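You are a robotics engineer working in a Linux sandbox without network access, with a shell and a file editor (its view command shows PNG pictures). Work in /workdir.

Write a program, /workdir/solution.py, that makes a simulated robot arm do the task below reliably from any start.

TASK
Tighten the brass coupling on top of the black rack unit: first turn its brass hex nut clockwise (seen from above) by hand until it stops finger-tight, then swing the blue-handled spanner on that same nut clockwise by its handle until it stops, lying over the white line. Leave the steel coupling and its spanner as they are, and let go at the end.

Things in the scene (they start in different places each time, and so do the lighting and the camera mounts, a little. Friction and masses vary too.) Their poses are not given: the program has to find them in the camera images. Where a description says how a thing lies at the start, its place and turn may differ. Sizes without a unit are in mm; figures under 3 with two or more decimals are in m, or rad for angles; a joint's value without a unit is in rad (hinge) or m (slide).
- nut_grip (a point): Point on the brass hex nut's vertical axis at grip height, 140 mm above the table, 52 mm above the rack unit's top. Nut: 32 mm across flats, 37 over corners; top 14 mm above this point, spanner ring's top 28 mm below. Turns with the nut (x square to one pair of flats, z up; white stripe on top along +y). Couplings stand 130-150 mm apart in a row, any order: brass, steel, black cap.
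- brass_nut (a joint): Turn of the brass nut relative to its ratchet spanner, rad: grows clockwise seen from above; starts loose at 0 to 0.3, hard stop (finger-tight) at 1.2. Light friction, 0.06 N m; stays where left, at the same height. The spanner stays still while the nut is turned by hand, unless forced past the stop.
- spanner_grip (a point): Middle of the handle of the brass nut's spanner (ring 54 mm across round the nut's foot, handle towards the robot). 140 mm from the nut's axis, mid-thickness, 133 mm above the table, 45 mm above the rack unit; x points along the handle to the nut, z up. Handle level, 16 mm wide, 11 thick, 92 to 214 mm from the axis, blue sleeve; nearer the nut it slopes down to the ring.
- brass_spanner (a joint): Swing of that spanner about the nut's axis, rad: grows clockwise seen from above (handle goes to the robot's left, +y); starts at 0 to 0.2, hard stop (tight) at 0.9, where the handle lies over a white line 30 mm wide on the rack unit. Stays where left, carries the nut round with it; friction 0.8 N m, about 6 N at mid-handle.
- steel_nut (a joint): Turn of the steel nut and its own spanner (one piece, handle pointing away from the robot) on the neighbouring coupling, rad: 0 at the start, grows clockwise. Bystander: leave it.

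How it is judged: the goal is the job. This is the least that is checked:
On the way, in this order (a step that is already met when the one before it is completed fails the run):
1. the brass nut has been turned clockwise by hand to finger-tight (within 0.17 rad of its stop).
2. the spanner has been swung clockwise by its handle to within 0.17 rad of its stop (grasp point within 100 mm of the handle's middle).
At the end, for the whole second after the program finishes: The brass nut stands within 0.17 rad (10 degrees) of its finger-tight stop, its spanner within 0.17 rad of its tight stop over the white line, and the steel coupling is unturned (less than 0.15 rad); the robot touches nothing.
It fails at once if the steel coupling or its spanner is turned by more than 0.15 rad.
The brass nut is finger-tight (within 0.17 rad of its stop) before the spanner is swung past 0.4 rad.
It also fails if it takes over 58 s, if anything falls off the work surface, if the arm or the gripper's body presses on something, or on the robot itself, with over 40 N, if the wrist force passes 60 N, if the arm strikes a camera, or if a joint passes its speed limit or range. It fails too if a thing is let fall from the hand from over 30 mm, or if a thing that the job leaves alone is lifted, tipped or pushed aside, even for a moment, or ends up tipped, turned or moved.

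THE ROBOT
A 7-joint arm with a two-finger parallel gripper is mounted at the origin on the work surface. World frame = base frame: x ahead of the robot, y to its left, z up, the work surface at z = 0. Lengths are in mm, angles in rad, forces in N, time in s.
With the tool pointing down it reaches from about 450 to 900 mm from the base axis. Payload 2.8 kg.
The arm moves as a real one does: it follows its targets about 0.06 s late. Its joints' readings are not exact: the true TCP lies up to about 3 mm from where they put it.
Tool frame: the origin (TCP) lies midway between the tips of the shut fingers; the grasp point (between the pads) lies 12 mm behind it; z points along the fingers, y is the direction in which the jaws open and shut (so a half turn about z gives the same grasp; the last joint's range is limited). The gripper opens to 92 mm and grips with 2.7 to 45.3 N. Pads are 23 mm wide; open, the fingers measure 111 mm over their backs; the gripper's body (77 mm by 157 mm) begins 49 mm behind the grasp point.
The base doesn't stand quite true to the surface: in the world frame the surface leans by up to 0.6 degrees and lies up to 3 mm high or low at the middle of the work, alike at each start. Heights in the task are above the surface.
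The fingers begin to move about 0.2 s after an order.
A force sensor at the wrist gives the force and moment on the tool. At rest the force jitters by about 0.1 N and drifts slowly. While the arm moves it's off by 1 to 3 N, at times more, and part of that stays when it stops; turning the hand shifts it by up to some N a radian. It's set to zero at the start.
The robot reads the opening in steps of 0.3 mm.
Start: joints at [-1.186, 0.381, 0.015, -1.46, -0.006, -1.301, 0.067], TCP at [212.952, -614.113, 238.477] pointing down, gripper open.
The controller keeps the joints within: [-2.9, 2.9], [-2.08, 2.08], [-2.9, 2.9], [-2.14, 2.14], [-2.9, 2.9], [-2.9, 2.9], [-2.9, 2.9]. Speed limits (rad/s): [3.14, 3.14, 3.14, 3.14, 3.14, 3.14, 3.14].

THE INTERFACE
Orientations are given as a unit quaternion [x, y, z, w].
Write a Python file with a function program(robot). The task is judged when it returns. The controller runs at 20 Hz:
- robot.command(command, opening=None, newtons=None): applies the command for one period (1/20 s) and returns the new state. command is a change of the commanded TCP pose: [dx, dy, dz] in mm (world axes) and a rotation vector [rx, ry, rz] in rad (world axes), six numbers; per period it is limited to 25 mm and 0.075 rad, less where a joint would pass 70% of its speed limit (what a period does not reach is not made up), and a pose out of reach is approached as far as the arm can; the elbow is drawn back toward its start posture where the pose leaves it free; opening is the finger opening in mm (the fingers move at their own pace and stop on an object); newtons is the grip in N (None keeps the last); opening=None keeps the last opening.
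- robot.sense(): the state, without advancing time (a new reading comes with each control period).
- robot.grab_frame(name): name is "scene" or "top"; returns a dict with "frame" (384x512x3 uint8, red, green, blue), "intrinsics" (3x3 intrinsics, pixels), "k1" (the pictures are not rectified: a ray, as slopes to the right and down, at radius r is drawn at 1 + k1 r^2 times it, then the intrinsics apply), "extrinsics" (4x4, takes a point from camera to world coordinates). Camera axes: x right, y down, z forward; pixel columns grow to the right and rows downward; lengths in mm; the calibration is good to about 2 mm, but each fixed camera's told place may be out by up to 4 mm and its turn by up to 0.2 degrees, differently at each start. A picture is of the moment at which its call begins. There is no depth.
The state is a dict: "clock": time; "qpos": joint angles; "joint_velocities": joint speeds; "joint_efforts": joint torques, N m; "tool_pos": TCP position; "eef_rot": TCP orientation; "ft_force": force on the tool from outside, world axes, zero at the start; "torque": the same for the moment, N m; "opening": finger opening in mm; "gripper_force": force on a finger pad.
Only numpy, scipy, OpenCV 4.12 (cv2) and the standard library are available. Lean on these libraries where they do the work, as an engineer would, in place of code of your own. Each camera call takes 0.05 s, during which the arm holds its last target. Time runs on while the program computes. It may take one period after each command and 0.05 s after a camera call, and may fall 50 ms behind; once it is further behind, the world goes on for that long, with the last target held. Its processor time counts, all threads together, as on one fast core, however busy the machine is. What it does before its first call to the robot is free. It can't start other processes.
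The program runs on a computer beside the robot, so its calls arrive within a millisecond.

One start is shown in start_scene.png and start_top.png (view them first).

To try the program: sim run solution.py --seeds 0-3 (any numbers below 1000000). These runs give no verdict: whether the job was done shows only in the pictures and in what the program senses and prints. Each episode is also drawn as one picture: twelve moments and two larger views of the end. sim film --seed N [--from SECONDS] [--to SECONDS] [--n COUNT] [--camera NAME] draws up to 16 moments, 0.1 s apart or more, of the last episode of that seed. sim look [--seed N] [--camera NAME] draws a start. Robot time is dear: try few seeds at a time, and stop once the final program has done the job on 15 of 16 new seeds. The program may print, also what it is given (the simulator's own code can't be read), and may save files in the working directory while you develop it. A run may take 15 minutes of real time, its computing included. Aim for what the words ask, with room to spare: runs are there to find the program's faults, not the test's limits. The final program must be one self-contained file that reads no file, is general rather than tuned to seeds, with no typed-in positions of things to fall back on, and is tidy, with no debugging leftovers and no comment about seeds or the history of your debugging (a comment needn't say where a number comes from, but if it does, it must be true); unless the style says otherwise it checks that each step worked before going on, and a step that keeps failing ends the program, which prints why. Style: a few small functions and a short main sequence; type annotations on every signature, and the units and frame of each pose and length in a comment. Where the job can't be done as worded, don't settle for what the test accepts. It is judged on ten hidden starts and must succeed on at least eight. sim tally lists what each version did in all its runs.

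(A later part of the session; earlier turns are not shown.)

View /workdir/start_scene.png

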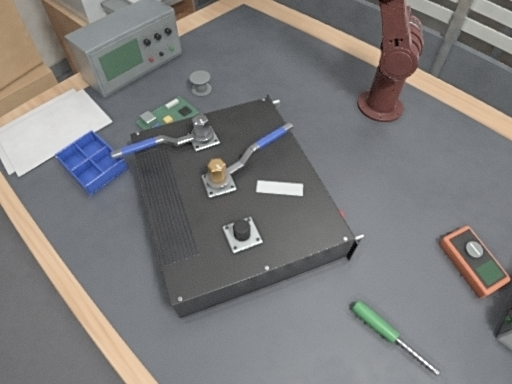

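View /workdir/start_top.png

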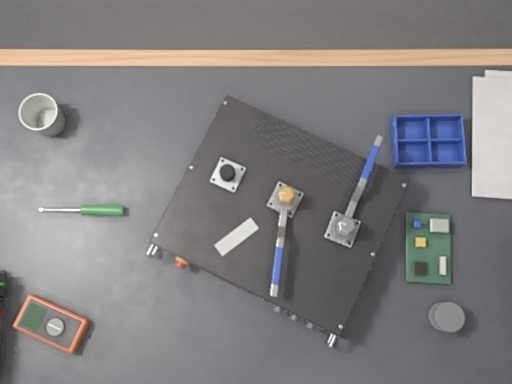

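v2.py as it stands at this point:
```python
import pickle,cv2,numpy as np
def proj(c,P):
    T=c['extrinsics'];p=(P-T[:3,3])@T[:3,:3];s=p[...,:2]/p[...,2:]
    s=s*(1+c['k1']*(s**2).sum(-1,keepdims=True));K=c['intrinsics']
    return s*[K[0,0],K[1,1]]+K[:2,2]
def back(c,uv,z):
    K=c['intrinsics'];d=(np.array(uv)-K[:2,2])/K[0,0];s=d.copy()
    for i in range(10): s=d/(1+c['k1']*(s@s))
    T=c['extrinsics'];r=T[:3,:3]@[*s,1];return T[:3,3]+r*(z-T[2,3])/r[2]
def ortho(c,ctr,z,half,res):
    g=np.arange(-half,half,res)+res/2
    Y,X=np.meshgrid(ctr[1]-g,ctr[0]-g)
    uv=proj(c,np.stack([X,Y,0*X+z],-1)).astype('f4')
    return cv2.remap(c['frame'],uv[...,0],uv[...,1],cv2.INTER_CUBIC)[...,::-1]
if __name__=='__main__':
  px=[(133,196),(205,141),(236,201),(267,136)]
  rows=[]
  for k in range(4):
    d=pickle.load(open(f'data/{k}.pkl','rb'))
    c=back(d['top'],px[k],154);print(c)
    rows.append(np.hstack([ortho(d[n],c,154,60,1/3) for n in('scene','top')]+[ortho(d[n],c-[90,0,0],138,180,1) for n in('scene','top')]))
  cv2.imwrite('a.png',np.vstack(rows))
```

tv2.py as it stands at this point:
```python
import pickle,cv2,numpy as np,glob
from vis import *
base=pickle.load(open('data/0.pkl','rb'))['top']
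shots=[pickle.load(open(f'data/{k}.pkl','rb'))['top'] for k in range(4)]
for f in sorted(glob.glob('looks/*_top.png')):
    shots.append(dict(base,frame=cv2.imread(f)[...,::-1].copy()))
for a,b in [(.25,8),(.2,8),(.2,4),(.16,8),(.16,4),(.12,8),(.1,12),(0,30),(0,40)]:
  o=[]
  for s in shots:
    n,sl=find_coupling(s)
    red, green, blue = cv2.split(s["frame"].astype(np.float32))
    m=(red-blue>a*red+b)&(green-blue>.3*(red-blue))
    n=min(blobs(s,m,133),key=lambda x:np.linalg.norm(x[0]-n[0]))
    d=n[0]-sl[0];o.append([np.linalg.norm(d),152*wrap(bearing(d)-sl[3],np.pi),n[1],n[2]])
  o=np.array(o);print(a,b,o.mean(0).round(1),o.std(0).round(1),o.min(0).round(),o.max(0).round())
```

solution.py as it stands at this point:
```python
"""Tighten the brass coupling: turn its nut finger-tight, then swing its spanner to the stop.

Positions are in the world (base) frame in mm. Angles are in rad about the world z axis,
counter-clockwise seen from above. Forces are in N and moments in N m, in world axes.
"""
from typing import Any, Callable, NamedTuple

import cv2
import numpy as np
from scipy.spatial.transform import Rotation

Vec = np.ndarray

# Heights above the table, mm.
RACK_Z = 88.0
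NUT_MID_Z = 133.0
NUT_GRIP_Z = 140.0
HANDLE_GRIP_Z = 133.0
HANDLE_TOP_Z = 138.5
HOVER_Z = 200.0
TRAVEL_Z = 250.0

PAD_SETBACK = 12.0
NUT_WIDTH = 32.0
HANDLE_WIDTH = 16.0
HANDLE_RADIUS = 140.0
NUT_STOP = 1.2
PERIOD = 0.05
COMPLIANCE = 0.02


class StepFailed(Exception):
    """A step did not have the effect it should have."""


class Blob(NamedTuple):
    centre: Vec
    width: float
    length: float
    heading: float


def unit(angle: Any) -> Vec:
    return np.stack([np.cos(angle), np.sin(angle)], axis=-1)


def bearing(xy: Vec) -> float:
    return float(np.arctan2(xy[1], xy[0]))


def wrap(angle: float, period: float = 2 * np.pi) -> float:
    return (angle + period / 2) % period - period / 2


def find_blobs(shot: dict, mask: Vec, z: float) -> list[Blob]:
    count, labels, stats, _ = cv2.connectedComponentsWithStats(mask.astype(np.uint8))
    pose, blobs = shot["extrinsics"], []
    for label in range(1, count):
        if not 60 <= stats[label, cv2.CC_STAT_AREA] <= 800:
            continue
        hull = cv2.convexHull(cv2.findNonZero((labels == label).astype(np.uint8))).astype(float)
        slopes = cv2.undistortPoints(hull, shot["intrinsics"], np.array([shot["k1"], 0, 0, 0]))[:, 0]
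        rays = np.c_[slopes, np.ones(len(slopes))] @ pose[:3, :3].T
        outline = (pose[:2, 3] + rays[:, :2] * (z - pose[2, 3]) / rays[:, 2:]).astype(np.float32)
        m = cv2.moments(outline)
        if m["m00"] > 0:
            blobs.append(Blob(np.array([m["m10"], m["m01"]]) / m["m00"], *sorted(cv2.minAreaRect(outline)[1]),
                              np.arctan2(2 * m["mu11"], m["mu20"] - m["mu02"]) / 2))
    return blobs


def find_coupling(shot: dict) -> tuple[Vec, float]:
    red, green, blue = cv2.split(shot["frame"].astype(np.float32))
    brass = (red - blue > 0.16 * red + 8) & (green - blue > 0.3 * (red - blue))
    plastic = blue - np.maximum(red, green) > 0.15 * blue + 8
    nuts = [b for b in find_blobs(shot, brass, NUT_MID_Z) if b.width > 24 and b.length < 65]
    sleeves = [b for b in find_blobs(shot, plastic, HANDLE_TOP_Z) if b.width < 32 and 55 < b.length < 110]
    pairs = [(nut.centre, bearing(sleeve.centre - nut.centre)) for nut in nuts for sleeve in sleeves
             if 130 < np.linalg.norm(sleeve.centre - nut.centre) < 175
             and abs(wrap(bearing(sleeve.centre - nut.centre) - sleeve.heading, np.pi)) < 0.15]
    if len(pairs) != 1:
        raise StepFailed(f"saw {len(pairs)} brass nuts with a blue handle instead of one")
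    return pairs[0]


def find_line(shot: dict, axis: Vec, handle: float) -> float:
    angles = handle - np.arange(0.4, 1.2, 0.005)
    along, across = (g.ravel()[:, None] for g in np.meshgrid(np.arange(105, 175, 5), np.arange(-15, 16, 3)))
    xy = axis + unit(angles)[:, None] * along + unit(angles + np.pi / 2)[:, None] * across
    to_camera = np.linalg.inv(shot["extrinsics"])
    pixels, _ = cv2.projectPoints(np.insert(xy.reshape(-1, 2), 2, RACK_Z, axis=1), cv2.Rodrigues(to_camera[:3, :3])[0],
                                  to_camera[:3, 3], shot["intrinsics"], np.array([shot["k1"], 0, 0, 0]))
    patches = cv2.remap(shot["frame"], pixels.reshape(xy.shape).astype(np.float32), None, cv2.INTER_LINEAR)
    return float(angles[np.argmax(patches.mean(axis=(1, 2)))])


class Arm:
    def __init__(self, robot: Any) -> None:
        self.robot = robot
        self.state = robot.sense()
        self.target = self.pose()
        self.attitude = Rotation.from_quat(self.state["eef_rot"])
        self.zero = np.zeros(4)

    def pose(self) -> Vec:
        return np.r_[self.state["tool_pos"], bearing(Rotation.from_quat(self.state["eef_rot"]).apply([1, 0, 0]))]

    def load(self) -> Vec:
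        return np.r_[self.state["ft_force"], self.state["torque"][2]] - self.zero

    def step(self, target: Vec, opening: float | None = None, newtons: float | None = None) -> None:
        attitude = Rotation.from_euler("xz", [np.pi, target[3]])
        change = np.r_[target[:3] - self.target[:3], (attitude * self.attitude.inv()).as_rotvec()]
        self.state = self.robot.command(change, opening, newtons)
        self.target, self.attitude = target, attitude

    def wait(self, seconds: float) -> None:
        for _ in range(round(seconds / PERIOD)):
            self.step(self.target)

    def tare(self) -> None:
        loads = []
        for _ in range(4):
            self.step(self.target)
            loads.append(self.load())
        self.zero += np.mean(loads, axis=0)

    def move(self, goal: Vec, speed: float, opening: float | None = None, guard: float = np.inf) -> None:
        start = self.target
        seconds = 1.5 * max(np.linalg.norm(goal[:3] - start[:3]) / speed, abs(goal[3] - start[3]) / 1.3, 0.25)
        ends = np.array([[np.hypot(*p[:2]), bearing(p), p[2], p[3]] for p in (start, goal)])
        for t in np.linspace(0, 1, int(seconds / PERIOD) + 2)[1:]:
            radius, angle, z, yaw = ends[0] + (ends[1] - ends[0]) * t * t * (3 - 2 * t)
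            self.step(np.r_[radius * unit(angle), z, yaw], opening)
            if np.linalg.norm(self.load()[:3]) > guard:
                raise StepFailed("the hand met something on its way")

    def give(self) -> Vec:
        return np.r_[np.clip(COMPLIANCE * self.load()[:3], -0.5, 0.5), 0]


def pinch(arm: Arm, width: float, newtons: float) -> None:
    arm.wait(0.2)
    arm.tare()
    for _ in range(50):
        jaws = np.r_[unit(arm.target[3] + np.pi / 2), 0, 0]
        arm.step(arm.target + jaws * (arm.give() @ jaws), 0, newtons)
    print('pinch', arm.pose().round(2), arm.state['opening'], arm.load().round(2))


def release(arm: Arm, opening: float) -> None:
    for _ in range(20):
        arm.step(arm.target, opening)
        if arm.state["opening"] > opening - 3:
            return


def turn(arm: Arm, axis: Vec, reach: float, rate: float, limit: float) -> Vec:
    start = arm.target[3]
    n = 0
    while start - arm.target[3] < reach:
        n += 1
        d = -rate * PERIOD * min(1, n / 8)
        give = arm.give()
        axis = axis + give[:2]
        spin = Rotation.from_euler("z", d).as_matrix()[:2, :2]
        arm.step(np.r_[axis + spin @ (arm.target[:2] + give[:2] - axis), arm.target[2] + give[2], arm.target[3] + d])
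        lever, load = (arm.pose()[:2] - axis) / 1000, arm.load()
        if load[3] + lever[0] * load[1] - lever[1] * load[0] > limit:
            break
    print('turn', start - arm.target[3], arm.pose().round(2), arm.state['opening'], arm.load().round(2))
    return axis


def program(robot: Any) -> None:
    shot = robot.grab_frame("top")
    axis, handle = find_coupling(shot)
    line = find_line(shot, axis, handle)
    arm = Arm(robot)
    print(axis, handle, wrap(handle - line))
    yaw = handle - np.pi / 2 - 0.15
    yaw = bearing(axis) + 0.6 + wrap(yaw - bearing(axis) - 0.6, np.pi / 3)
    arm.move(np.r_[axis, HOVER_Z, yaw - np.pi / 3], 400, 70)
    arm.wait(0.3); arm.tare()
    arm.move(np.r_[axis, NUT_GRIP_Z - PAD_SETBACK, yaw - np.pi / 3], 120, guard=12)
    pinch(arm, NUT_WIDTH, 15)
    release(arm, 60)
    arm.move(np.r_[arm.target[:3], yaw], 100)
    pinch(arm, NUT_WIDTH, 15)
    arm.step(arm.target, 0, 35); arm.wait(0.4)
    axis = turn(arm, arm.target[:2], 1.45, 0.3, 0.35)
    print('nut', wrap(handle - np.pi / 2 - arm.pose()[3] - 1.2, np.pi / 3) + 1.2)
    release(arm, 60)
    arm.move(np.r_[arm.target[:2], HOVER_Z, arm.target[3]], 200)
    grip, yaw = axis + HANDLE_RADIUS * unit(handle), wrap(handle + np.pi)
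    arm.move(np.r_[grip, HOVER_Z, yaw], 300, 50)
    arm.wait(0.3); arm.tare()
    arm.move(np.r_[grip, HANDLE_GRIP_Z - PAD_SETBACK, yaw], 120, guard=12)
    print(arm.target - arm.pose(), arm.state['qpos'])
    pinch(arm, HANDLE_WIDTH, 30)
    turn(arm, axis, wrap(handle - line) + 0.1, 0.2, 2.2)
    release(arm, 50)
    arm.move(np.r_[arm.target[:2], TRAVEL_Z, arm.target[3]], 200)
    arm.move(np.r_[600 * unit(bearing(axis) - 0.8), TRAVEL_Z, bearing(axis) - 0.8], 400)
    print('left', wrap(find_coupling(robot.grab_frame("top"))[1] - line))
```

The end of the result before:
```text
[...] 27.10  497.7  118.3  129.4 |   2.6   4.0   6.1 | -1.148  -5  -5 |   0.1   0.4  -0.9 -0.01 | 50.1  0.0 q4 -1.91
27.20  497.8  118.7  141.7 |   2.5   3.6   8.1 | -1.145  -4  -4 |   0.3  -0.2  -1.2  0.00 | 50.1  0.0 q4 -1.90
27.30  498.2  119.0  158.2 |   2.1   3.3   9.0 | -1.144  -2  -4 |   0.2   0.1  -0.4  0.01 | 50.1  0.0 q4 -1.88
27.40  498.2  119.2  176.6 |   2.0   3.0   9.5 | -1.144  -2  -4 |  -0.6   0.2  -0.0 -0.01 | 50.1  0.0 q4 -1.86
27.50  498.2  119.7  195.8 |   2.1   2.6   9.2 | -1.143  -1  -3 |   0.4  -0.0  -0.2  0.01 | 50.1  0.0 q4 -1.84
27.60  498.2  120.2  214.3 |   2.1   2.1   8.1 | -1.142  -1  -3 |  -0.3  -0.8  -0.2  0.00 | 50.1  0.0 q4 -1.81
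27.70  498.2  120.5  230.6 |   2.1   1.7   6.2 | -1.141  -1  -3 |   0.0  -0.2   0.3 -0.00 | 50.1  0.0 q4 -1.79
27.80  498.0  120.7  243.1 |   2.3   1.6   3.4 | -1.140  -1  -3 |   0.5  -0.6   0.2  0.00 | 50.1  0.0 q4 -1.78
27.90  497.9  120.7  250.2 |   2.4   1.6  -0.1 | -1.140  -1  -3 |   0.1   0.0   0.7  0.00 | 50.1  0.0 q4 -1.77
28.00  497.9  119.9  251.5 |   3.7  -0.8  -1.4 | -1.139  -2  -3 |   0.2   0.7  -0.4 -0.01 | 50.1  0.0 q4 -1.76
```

```bash
cd /workdir; cat > chk.py <<'E'
import pickle,numpy as np
from v2 import back
L,S=pickle.load(open('logs/0.pkl','rb'))
for s in L:
    if 26.55<s['clock']<26.72 or 5.5<s['clock']<5.62: print(s['ft_force'].round(2),s['torque'].round(3))
d=pickle.load(open('data/0.pkl','rb'))['scene']
for p in [(106,96),(193,55)]:print(back(d,p,0))
for z in (100,130,160,190):print(z,back(d,(97,58),z),back(d,(190,8),z))
E
python3 chk.py
cat > solution.py <<'E'
"""Tighten the brass coupling: turn its nut finger-tight, then swing its spanner to the stop.

Positions and lengths are in mm in the world (base) frame. Headings are in rad about the world
z axis, counter-clockwise seen from above, so tightening makes them smaller. Forces are in N and
moments in N m, in world axes. A hand pose is [x, y, z, yaw, lean]: the TCP, the heading of the
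tool's x axis, and the angle (rad) by which the wrist leans from the vertical towards that heading.
"""
from dataclasses import dataclass
from typing import Any, Callable, NamedTuple

import cv2
import numpy as np
from scipy.spatial.transform import Rotation

Vec = np.ndarray

# Heights above the table, mm.
RACK_Z = 88.0
NUT_MID_Z = 133.0       # middle of the part of the nut that shows above the spanner's ring
HANDLE_TOP_Z = 138.5
NUT_TCP_Z = 128.0       # the TCP lies 12 mm beyond the grasp point
HANDLE_TCP_Z = 121.0
TRAVEL_Z = 235.0

# Horizontal lengths, mm.
NUT_WIDTH = 32.0        # across flats
NUT_CORNERS = 37.0
HANDLE_WIDTH = 16.0
HANDLE_RADIUS = 140.0   # from the nut's axis to the middle of the handle
PARK_RADIUS = 600.0     # from the base axis

# Angles, rad.
FLAT_PITCH = np.pi / 3
NUT_LOOSE = 0.15        # middle of the nut's range at the start, relative to the spanner
NUT_STOP = 1.2
HANDLE_LEAN = 0.15      # keeps the elbow off its limit when the handle is near the base

# Moments about the nut's axis that mean a stop is reached, N m.
NUT_STOP_MOMENT = 0.25      # above the nut's friction, below the spanner's
SPANNER_STOP_MOMENT = 2.0

PERIOD = 0.05           # s
LAST_RETRY = 40.0       # s; a later attempt would overrun the time limit


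class StepFailed(Exception):
    """A step did not have the effect it should have."""


class Blob(NamedTuple):
    """A coloured patch laid on a horizontal plane."""
    centre: Vec         # world xy, mm
    width: float        # mm
    length: float       # mm
    heading: float      # of the long side, rad


@dataclass
class Coupling:
    """What is known of the brass coupling; the steps keep it up to date."""
    axis: Vec           # world xy of the nut's axis, mm
    handle: float       # heading from the axis along the handle, rad
    line: float         # heading from the axis along the white line, rad
    nut: float          # clockwise turn of the nut relative to the spanner, rad


def unit(heading: float | Vec) -> Vec:
    """World xy unit vector(s) of the heading(s)."""
    return np.stack([np.cos(heading), np.sin(heading)], axis=-1)


def bearing(xy: Vec) -> float:
    """Heading of a world vector."""
    return float(np.arctan2(xy[1], xy[0]))


def wrap(angle: float, period: float = 2 * np.pi) -> float:
    """The equivalent angle nearest to zero."""
    return (angle + period / 2) % period - period / 2


def find_blobs(shot: dict, mask: Vec, z: float) -> list[Blob]:
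    """The mid-sized patches of a pixel mask, taken to lie at height z (mm)."""
    count, labels, stats, _ = cv2.connectedComponentsWithStats(mask.astype(np.uint8))
    camera, lens, blobs = shot["extrinsics"], np.array([shot["k1"], 0, 0, 0]), []
    for label in range(1, count):
        if not 60 <= stats[label, cv2.CC_STAT_AREA] <= 800:
            continue
        hull = cv2.convexHull(cv2.findNonZero((labels == label).astype(np.uint8)))
        slopes = cv2.undistortPoints(hull.astype(float), shot["intrinsics"], lens)[:, 0]
        rays = np.insert(slopes, 2, 1, axis=1) @ camera[:3, :3].T
        outline = (camera[:2, 3] + rays[:, :2] * (z - camera[2, 3]) / rays[:, 2:]).astype(np.float32)
        m = cv2.moments(outline)
        if m["m00"] > 0:
            width, length = sorted(cv2.minAreaRect(outline)[1])
            heading = np.arctan2(2 * m["mu11"], m["mu20"] - m["mu02"]) / 2
            blobs.append(Blob(np.array([m["m10"], m["m01"]]) / m["m00"], width, length, heading))
    return blobs


def find_spanner(shot: dict) -> tuple[Vec, float]:
    """Axis (world xy, mm) and handle heading of the brass nut that a blue sleeve points at."""
    red, green, blue = cv2.split(shot["frame"].astype(np.float32))
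    is_brass = (red - blue > 0.16 * red + 8) & (green - blue > 0.3 * (red - blue))
    is_blue = blue - np.maximum(red, green) > 0.15 * blue + 8
    nuts = [b for b in find_blobs(shot, is_brass, NUT_MID_Z) if b.width > 24 and b.length < 65]
    sleeves = [b for b in find_blobs(shot, is_blue, HANDLE_TOP_Z) if b.width < 32 and 55 < b.length < 110]
    pairs = [(nut.centre, bearing(sleeve.centre - nut.centre)) for nut in nuts for sleeve in sleeves
             if 130 < np.linalg.norm(sleeve.centre - nut.centre) < 175
             and abs(wrap(bearing(sleeve.centre - nut.centre) - sleeve.heading, np.pi)) < 0.15]
    if len(pairs) != 1:
        raise StepFailed(f"saw {len(pairs)} brass nuts with a blue handle instead of one")
    return pairs[0]


def find_line(shot: dict, axis: Vec, handle: float) -> float:
    """Heading of the white line: the brightest 30 mm wide radial strip clockwise of the handle."""
    headings = handle - np.arange(0.4, 1.2, 0.005)
    along, across = np.mgrid[105:175:5, -15:16:3].reshape(2, -1, 1)     # mm from the axis
    xy = axis + unit(headings)[:, None] * along + unit(headings + np.pi / 2)[:, None] * across
    to_camera = np.linalg.inv(shot["extrinsics"])
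    pixels, _ = cv2.projectPoints(np.insert(xy.reshape(-1, 2), 2, RACK_Z, axis=1),
                                  cv2.Rodrigues(to_camera[:3, :3])[0], to_camera[:3, 3],
                                  shot["intrinsics"], np.array([shot["k1"], 0, 0, 0]))
    strips = cv2.remap(shot["frame"], pixels.reshape(xy.shape).astype(np.float32), None, cv2.INTER_LINEAR)
    line = float(headings[np.argmax(strips.mean(axis=(1, 2)))])
    if not 0.6 < handle - line < 1.0:
        raise StepFailed("saw no white line within the spanner's swing")
    return line


class Arm:
    """Drives the robot by absolute hand poses and reads the wrist sensor."""

    def __init__(self, robot: Any) -> None:
        self.robot = robot
        for _ in range(20):     # once settled, the pose read is the pose commanded
            self.state = robot.command(np.zeros(6))
        self.target = self.pose()
        self.attitude = Rotation.from_quat(self.state["eef_rot"])
        self.bias = np.zeros(4)

    def pose(self) -> Vec:
        """The measured hand pose."""
        tool_x = Rotation.from_quat(self.state["eef_rot"]).apply([1, 0, 0])
        return np.r_[self.state["tool_pos"], bearing(tool_x), -np.arcsin(tool_x[2])]

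    def load(self) -> Vec:
        """Force on the hand and moment about the vertical, since the last tare."""
        return np.r_[self.state["ft_force"], self.state["torque"][2]] - self.bias

    def step(self, target: Vec, opening: float | None = None, newtons: float | None = None) -> None:
        """Command a nearby hand pose, and an opening in mm, for one period."""
        attitude = Rotation.from_euler("xyz", [np.pi, target[4], target[3]])
        change = np.r_[target[:3] - self.target[:3], (attitude * self.attitude.inv()).as_rotvec()]
        self.state = self.robot.command(change, opening, newtons)
        self.target, self.attitude = target, attitude

    def hold(self, seconds: float) -> Vec:
        """Keep the target; return the mean load over that time."""
        loads = []
        for _ in range(round(seconds / PERIOD)):
            self.step(self.target)
            loads.append(self.load())
        return np.mean(loads, axis=0)

    def tare(self) -> None:
        """Zero the wrist sensor while the hand is free."""
        self.hold(0.15)
        self.bias = self.bias + self.hold(0.15)

    def move(self, goal: Vec, speed: float, opening: float | None = None, max_force: float = np.inf) -> None:
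        """Ease to a hand pose along an arc round the base, at up to about speed (mm/s)."""
        start, end = (np.r_[np.hypot(*p[:2]), bearing(p), p[2:]] for p in (self.target, goal))
        change = goal - self.target
        seconds = 1.5 * max(np.linalg.norm(change[:3]) / speed, np.linalg.norm(change[3:]) / 1.2, 0.2)
        for t in np.linspace(0, 1, int(seconds / PERIOD) + 2)[1:]:
            polar = start + (end - start) * t * t * (3 - 2 * t)
            self.step(np.r_[polar[0] * unit(polar[1]), polar[2:]], opening)
            if np.linalg.norm(self.load()[:3]) > max_force:
                raise StepFailed("the hand met something on its way")


def reach_down(arm: Arm, pose: Vec, opening: float) -> None:
    """Travel to above a hand pose and lower the open (mm) fingers to it."""
    arm.move(np.r_[pose[:2], TRAVEL_Z, pose[3:]], 400, opening)
    arm.tare()
    arm.move(pose, 130, max_force=10)


def grip(arm: Arm, width: float, newtons: float) -> None:
    """Close on a fixed part of that width (mm), letting it draw the hand to its middle."""
    arm.tare()
    if np.linalg.norm(arm.pose()[:3] - arm.target[:3]) > 6:
        raise StepFailed("the hand did not reach its place")
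    for opening in np.arange(arm.state["opening"], 0, -4):
        arm.step(arm.target, opening, newtons)
    jaws = np.r_[unit(arm.target[3] + np.pi / 2), 0, 0, 0]
    for _ in range(3):
        arm.step(arm.target + jaws * ((arm.pose() - arm.target) @ jaws), 0)
        arm.hold(0.15)
    print('grip', arm.pose().round(2), arm.state['opening'], arm.load().round(2))
    if not width - 2 < arm.state["opening"] < width + 4:
        raise StepFailed(f"the fingers closed to {arm.state['opening']:.1f} mm on a part of {width:.0f} mm")


def release(arm: Arm) -> None:
    """Open the fingers by 30 mm."""
    opening = min(arm.state["opening"] + 30, 90)
    for _ in range(20):
        arm.step(arm.target, opening)
        if arm.state["opening"] > opening - 3:
            return
    raise StepFailed("the fingers did not open")


def withdraw(arm: Arm) -> None:
    """Let go and rise to travel height."""
    release(arm)
    arm.move(np.r_[arm.target[:2], TRAVEL_Z, arm.target[3:]], 250)


def turn_to_stop(arm: Arm, axis: Vec, expected: float, doubt: float, stop_moment: float) -> float:
    """Turn the hand clockwise about axis (world xy, mm) until a stop resists; return the turn (rad).

    The stop is expected after expected +- doubt (rad); the hand slows to a creep before that.
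    """
    start, start_yaw, turned = arm.target, arm.pose()[3], 0.0
    while turned < expected + doubt + 0.15:
        rate = min(0.05 + 4 * turned, 0.4, 0.05 + 3 * max(expected - doubt - turned, 0))    # rad/s
        turned += rate * PERIOD
        offset = Rotation.from_euler("z", -turned).apply(start[:3] - np.r_[axis, 0])
        arm.step(np.r_[np.r_[axis, 0] + offset, start[3] - turned, start[4]])
        pose, load = arm.pose(), arm.load()
        if np.linalg.norm(load[:3]) > 30:
            raise StepFailed("the force on the hand grew too high while turning")
        if load[3] + np.cross(np.r_[pose[:2] - axis, 0] / 1000, load[:3])[2] > stop_moment:
            arm.step(pose)      # stop pushing
            print('turn', expected, doubt, start_yaw - pose[3], pose.round(2), arm.state['opening'], load.round(2))
            return start_yaw - pose[3]
    raise StepFailed("felt no stop where there should be one")


def survey(arm: Arm) -> Coupling:
    """Find the brass coupling from above."""
    shot = arm.robot.grab_frame("top")
    axis, handle = find_spanner(shot)
    return Coupling(axis, handle, find_line(shot, axis, handle), NUT_LOOSE)


def feel_axis(arm: Arm, guess: Vec, yaw: float) -> Vec:
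    """The nut's axis (world xy, mm), from gripping two pairs of flats; ends round the nut at yaw."""
    yaws = np.array([yaw + FLAT_PITCH, yaw])
    normals, distances = unit(yaws + np.pi / 2), []
    reach_down(arm, np.r_[guess, NUT_TCP_Z, yaws[0], 0], 80)
    for flat_yaw, normal in zip(yaws, normals):
        arm.move(np.r_[arm.target[:3], flat_yaw, 0], 100, max_force=10)
        grip(arm, NUT_WIDTH, 15)
        distances.append(arm.pose()[:2] @ normal)
        release(arm)
    return np.linalg.solve(normals, distances)


def tighten_nut(arm: Arm, coupling: Coupling) -> None:
    """Turn the nut by its flats until it stops finger-tight."""
    square = coupling.handle + np.pi / 2 - coupling.nut     # a yaw that puts the pads on two flats
    preferred = bearing(coupling.axis) + 0.3
    yaw = preferred + wrap(square - preferred, FLAT_PITCH)
    guess = coupling.axis
    coupling.axis = feel_axis(arm, coupling.axis, yaw)
    print('axis', coupling.axis.round(1), 'vision error', (guess - coupling.axis).round(1), 'swing', coupling.handle - coupling.line)
    arm.move(np.r_[coupling.axis, NUT_TCP_Z, yaw, 0], 50, max_force=10)
    grip(arm, NUT_WIDTH, 25)
    # A grip wider than the flats shows how far (rad) the nut sits askew between the pads.
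    askew = max(np.pi / 6 - np.arccos(arm.state["opening"] / NUT_CORNERS), 0)
    coupling.nut += turn_to_stop(arm, coupling.axis, NUT_STOP - coupling.nut, 0.05 + askew, NUT_STOP_MOMENT)
    if coupling.nut < NUT_STOP - 0.1 - askew:
        raise StepFailed(f"the nut stuck {NUT_STOP - coupling.nut:.2f} rad short of finger-tight")
    withdraw(arm)


def swing_spanner(arm: Arm, coupling: Coupling) -> None:
    """Swing the spanner by its handle to its stop, then stand aside and see it over the line."""
    middle = coupling.axis + HANDLE_RADIUS * unit(coupling.handle)
    reach_down(arm, np.r_[middle, HANDLE_TCP_Z, wrap(coupling.handle + np.pi), HANDLE_LEAN], 55)
    grip(arm, HANDLE_WIDTH, 30)
    coupling.handle -= turn_to_stop(arm, coupling.axis, wrap(coupling.handle - coupling.line), 0.03,
                                    SPANNER_STOP_MOMENT)
    withdraw(arm)
    aside = bearing(coupling.axis) - 0.8
    arm.move(np.r_[PARK_RADIUS * unit(aside), TRAVEL_Z, aside, 0], 400)
    coupling.handle = find_spanner(arm.robot.grab_frame("top"))[1]
    miss = wrap(coupling.handle - coupling.line)
    print('miss', miss)
    if abs(miss) > 0.08:
        raise StepFailed(f"the handle lies {miss:.2f} rad from the white line")


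def attempt(step: Callable[..., Any], arm: Arm, *args: Any) -> Any:
    """Run a step; after a failure back away and try again, three times at most."""
    for _ in range(3):
        try:
            return step(arm, *args)
        except StepFailed as failure:
            print(f"{step.__name__} failed: {failure}")
            withdraw(arm)
        if arm.state["clock"] > LAST_RETRY:
            break
    raise StepFailed(f"gave up on {step.__name__}")


def program(robot: Any) -> None:
    """Find the brass coupling, turn its nut finger-tight and swing its spanner tight."""
    arm = Arm(robot)
    try:
        coupling = attempt(survey, arm)
        attempt(tighten_nut, arm, coupling)
        attempt(swing_spanner, arm, coupling)
        print("Done: the nut is finger-tight and the spanner lies over the white line.")
    except StepFailed as failure:
        print(f"Stopped: {failure}")
E
cat solution.py wrap.txt > dev.py; sim run dev.py --seeds 0-1
```

```text
[-5.09 -0.23  3.7 ] [-0.181  0.974 -0.007]
[-4.92  0.02  3.62] [-0.193  0.94  -0.003]
[-14.74   0.52   9.95] [0.142 2.417 0.866]
[-14.65   0.39   9.93] [0.126 2.409 0.869]
[-14.75   0.48   9.66] [0.156 2.4   0.868]
[ 575.95202824 -682.24904028    0.        ]
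[ 230.21265814 -663.89952414    0.        ]
100 [ 541.67497144 -741.85436374  100.        ] [ 133.47164653 -789.77091094  100.        ]
130 [ 556.44686901 -692.36080536  130.        ] [ 167.87918747 -737.97244181  130.        ]
160 [ 571.21876659 -642.86724698  160.        ] [ 202.28672841 -686.17397267  160.        ]
190 [ 585.99066416 -593.3736886   190.        ] [ 236.69426935 -634.37550354  190.        ]
seed 0: ran (34.35 s)
  peaks (forces smoothed over 0.04 s; joint_speed as a share of its limit): {'wrist_N': 21.25, 'joint_speed': 0.39}
  printed:
    grip [569.34 208.22 129.04   2.21  -0.  ] 31.919999999999998 [10.7   4.05 -8.58 -0.07]
    grip [567.79 206.54 129.13   1.16  -0.  ] 31.919999999999998 [ 6.01  1.89 -4.4   0.03]
    axis [568.8 208.9] vision error [8.9 5.5] swing 0.8300000000000005
    grip [ 5.6788e+02  2.0673e+02  1.2949e+02  1.1600e+00 -1.0000e-02] 31.919999999999998 [ 5.19  1.32 -2.72  0.01]
    turn 1.05 0.05 1.0520213196603865 [ 5.6627e+02  2.0877e+02  1.2954e+02  1.1000e-01 -0.0000e+00] 31.919999999999998 [ 4.56  5.47 -2.16  0.32]
    grip [4.6772e+02 1.0669e+02 1.2216e+02 7.9000e-01 1.5000e-01] 15.792 [ 4.15 -1.25 -3.05  0.06]
    turn 0.8300000000000005 0.03 0.9186677406028683 [ 4.2551e+02  2.1624e+02  1.2261e+02 -1.3000e-01  1.5000e-01] 17.136 [-9.53 -5.54 12.9   1.22]
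    miss -0.0038532891785756362
    Done: the nut is finger-tight and the spanner lies over the white line.
    log 2
seed 1: ran (33.05 s)
  peaks (forces smoothed over 0.04 s; joint_speed as a share of its limit): {'wrist_N': 12.74, 'joint_speed': 0.36}
  printed:
    grip [697.38  70.35 129.28   1.75  -0.  ] 32.928 [ 9.7   0.68 -2.8   0.01]
    grip [697.74  63.07 129.25   0.7    0.  ] 31.919999999999998 [-0.75 -1.89 -2.15 -0.05]
    axis [698.6  63.8] vision error [3.7 8.7] swing 0.8250000000000002
    grip [696.1   61.64 129.42   0.7   -0.  ] 31.919999999999998 [ 0.28  0.14 -0.23 -0.07]
    turn 1.05 0.05 1.042601137695517 [ 6.9532e+02  6.5220e+01  1.2949e+02 -3.4000e-01  0.0000e+00] 31.919999999999998 [0.85 3.57 1.21 0.3 ]
    grip [5.6308e+02 1.5590e+01 1.2208e+02 3.3000e-01 1.5000e-01] 15.792 [-1.1   1.42 -1.04  0.21]
    turn 0.8250000000000002 0.03 0.8764516354663494 [ 5.7284e+02  1.3377e+02  1.2288e+02 -5.4000e-01  1.5000e-01] 16.128 [-8.94 -2.31  5.39  1.1 ]
    miss -0.0018539833447572818
    Done: the nut is finger-tight and the spanner lies over the white line.
    log 1
seed 0 drawn, picture: /workdir/pics/film_7_0.png
seed 1 drawn, picture: /workdir/pics/film_7_1.png
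2 run
```

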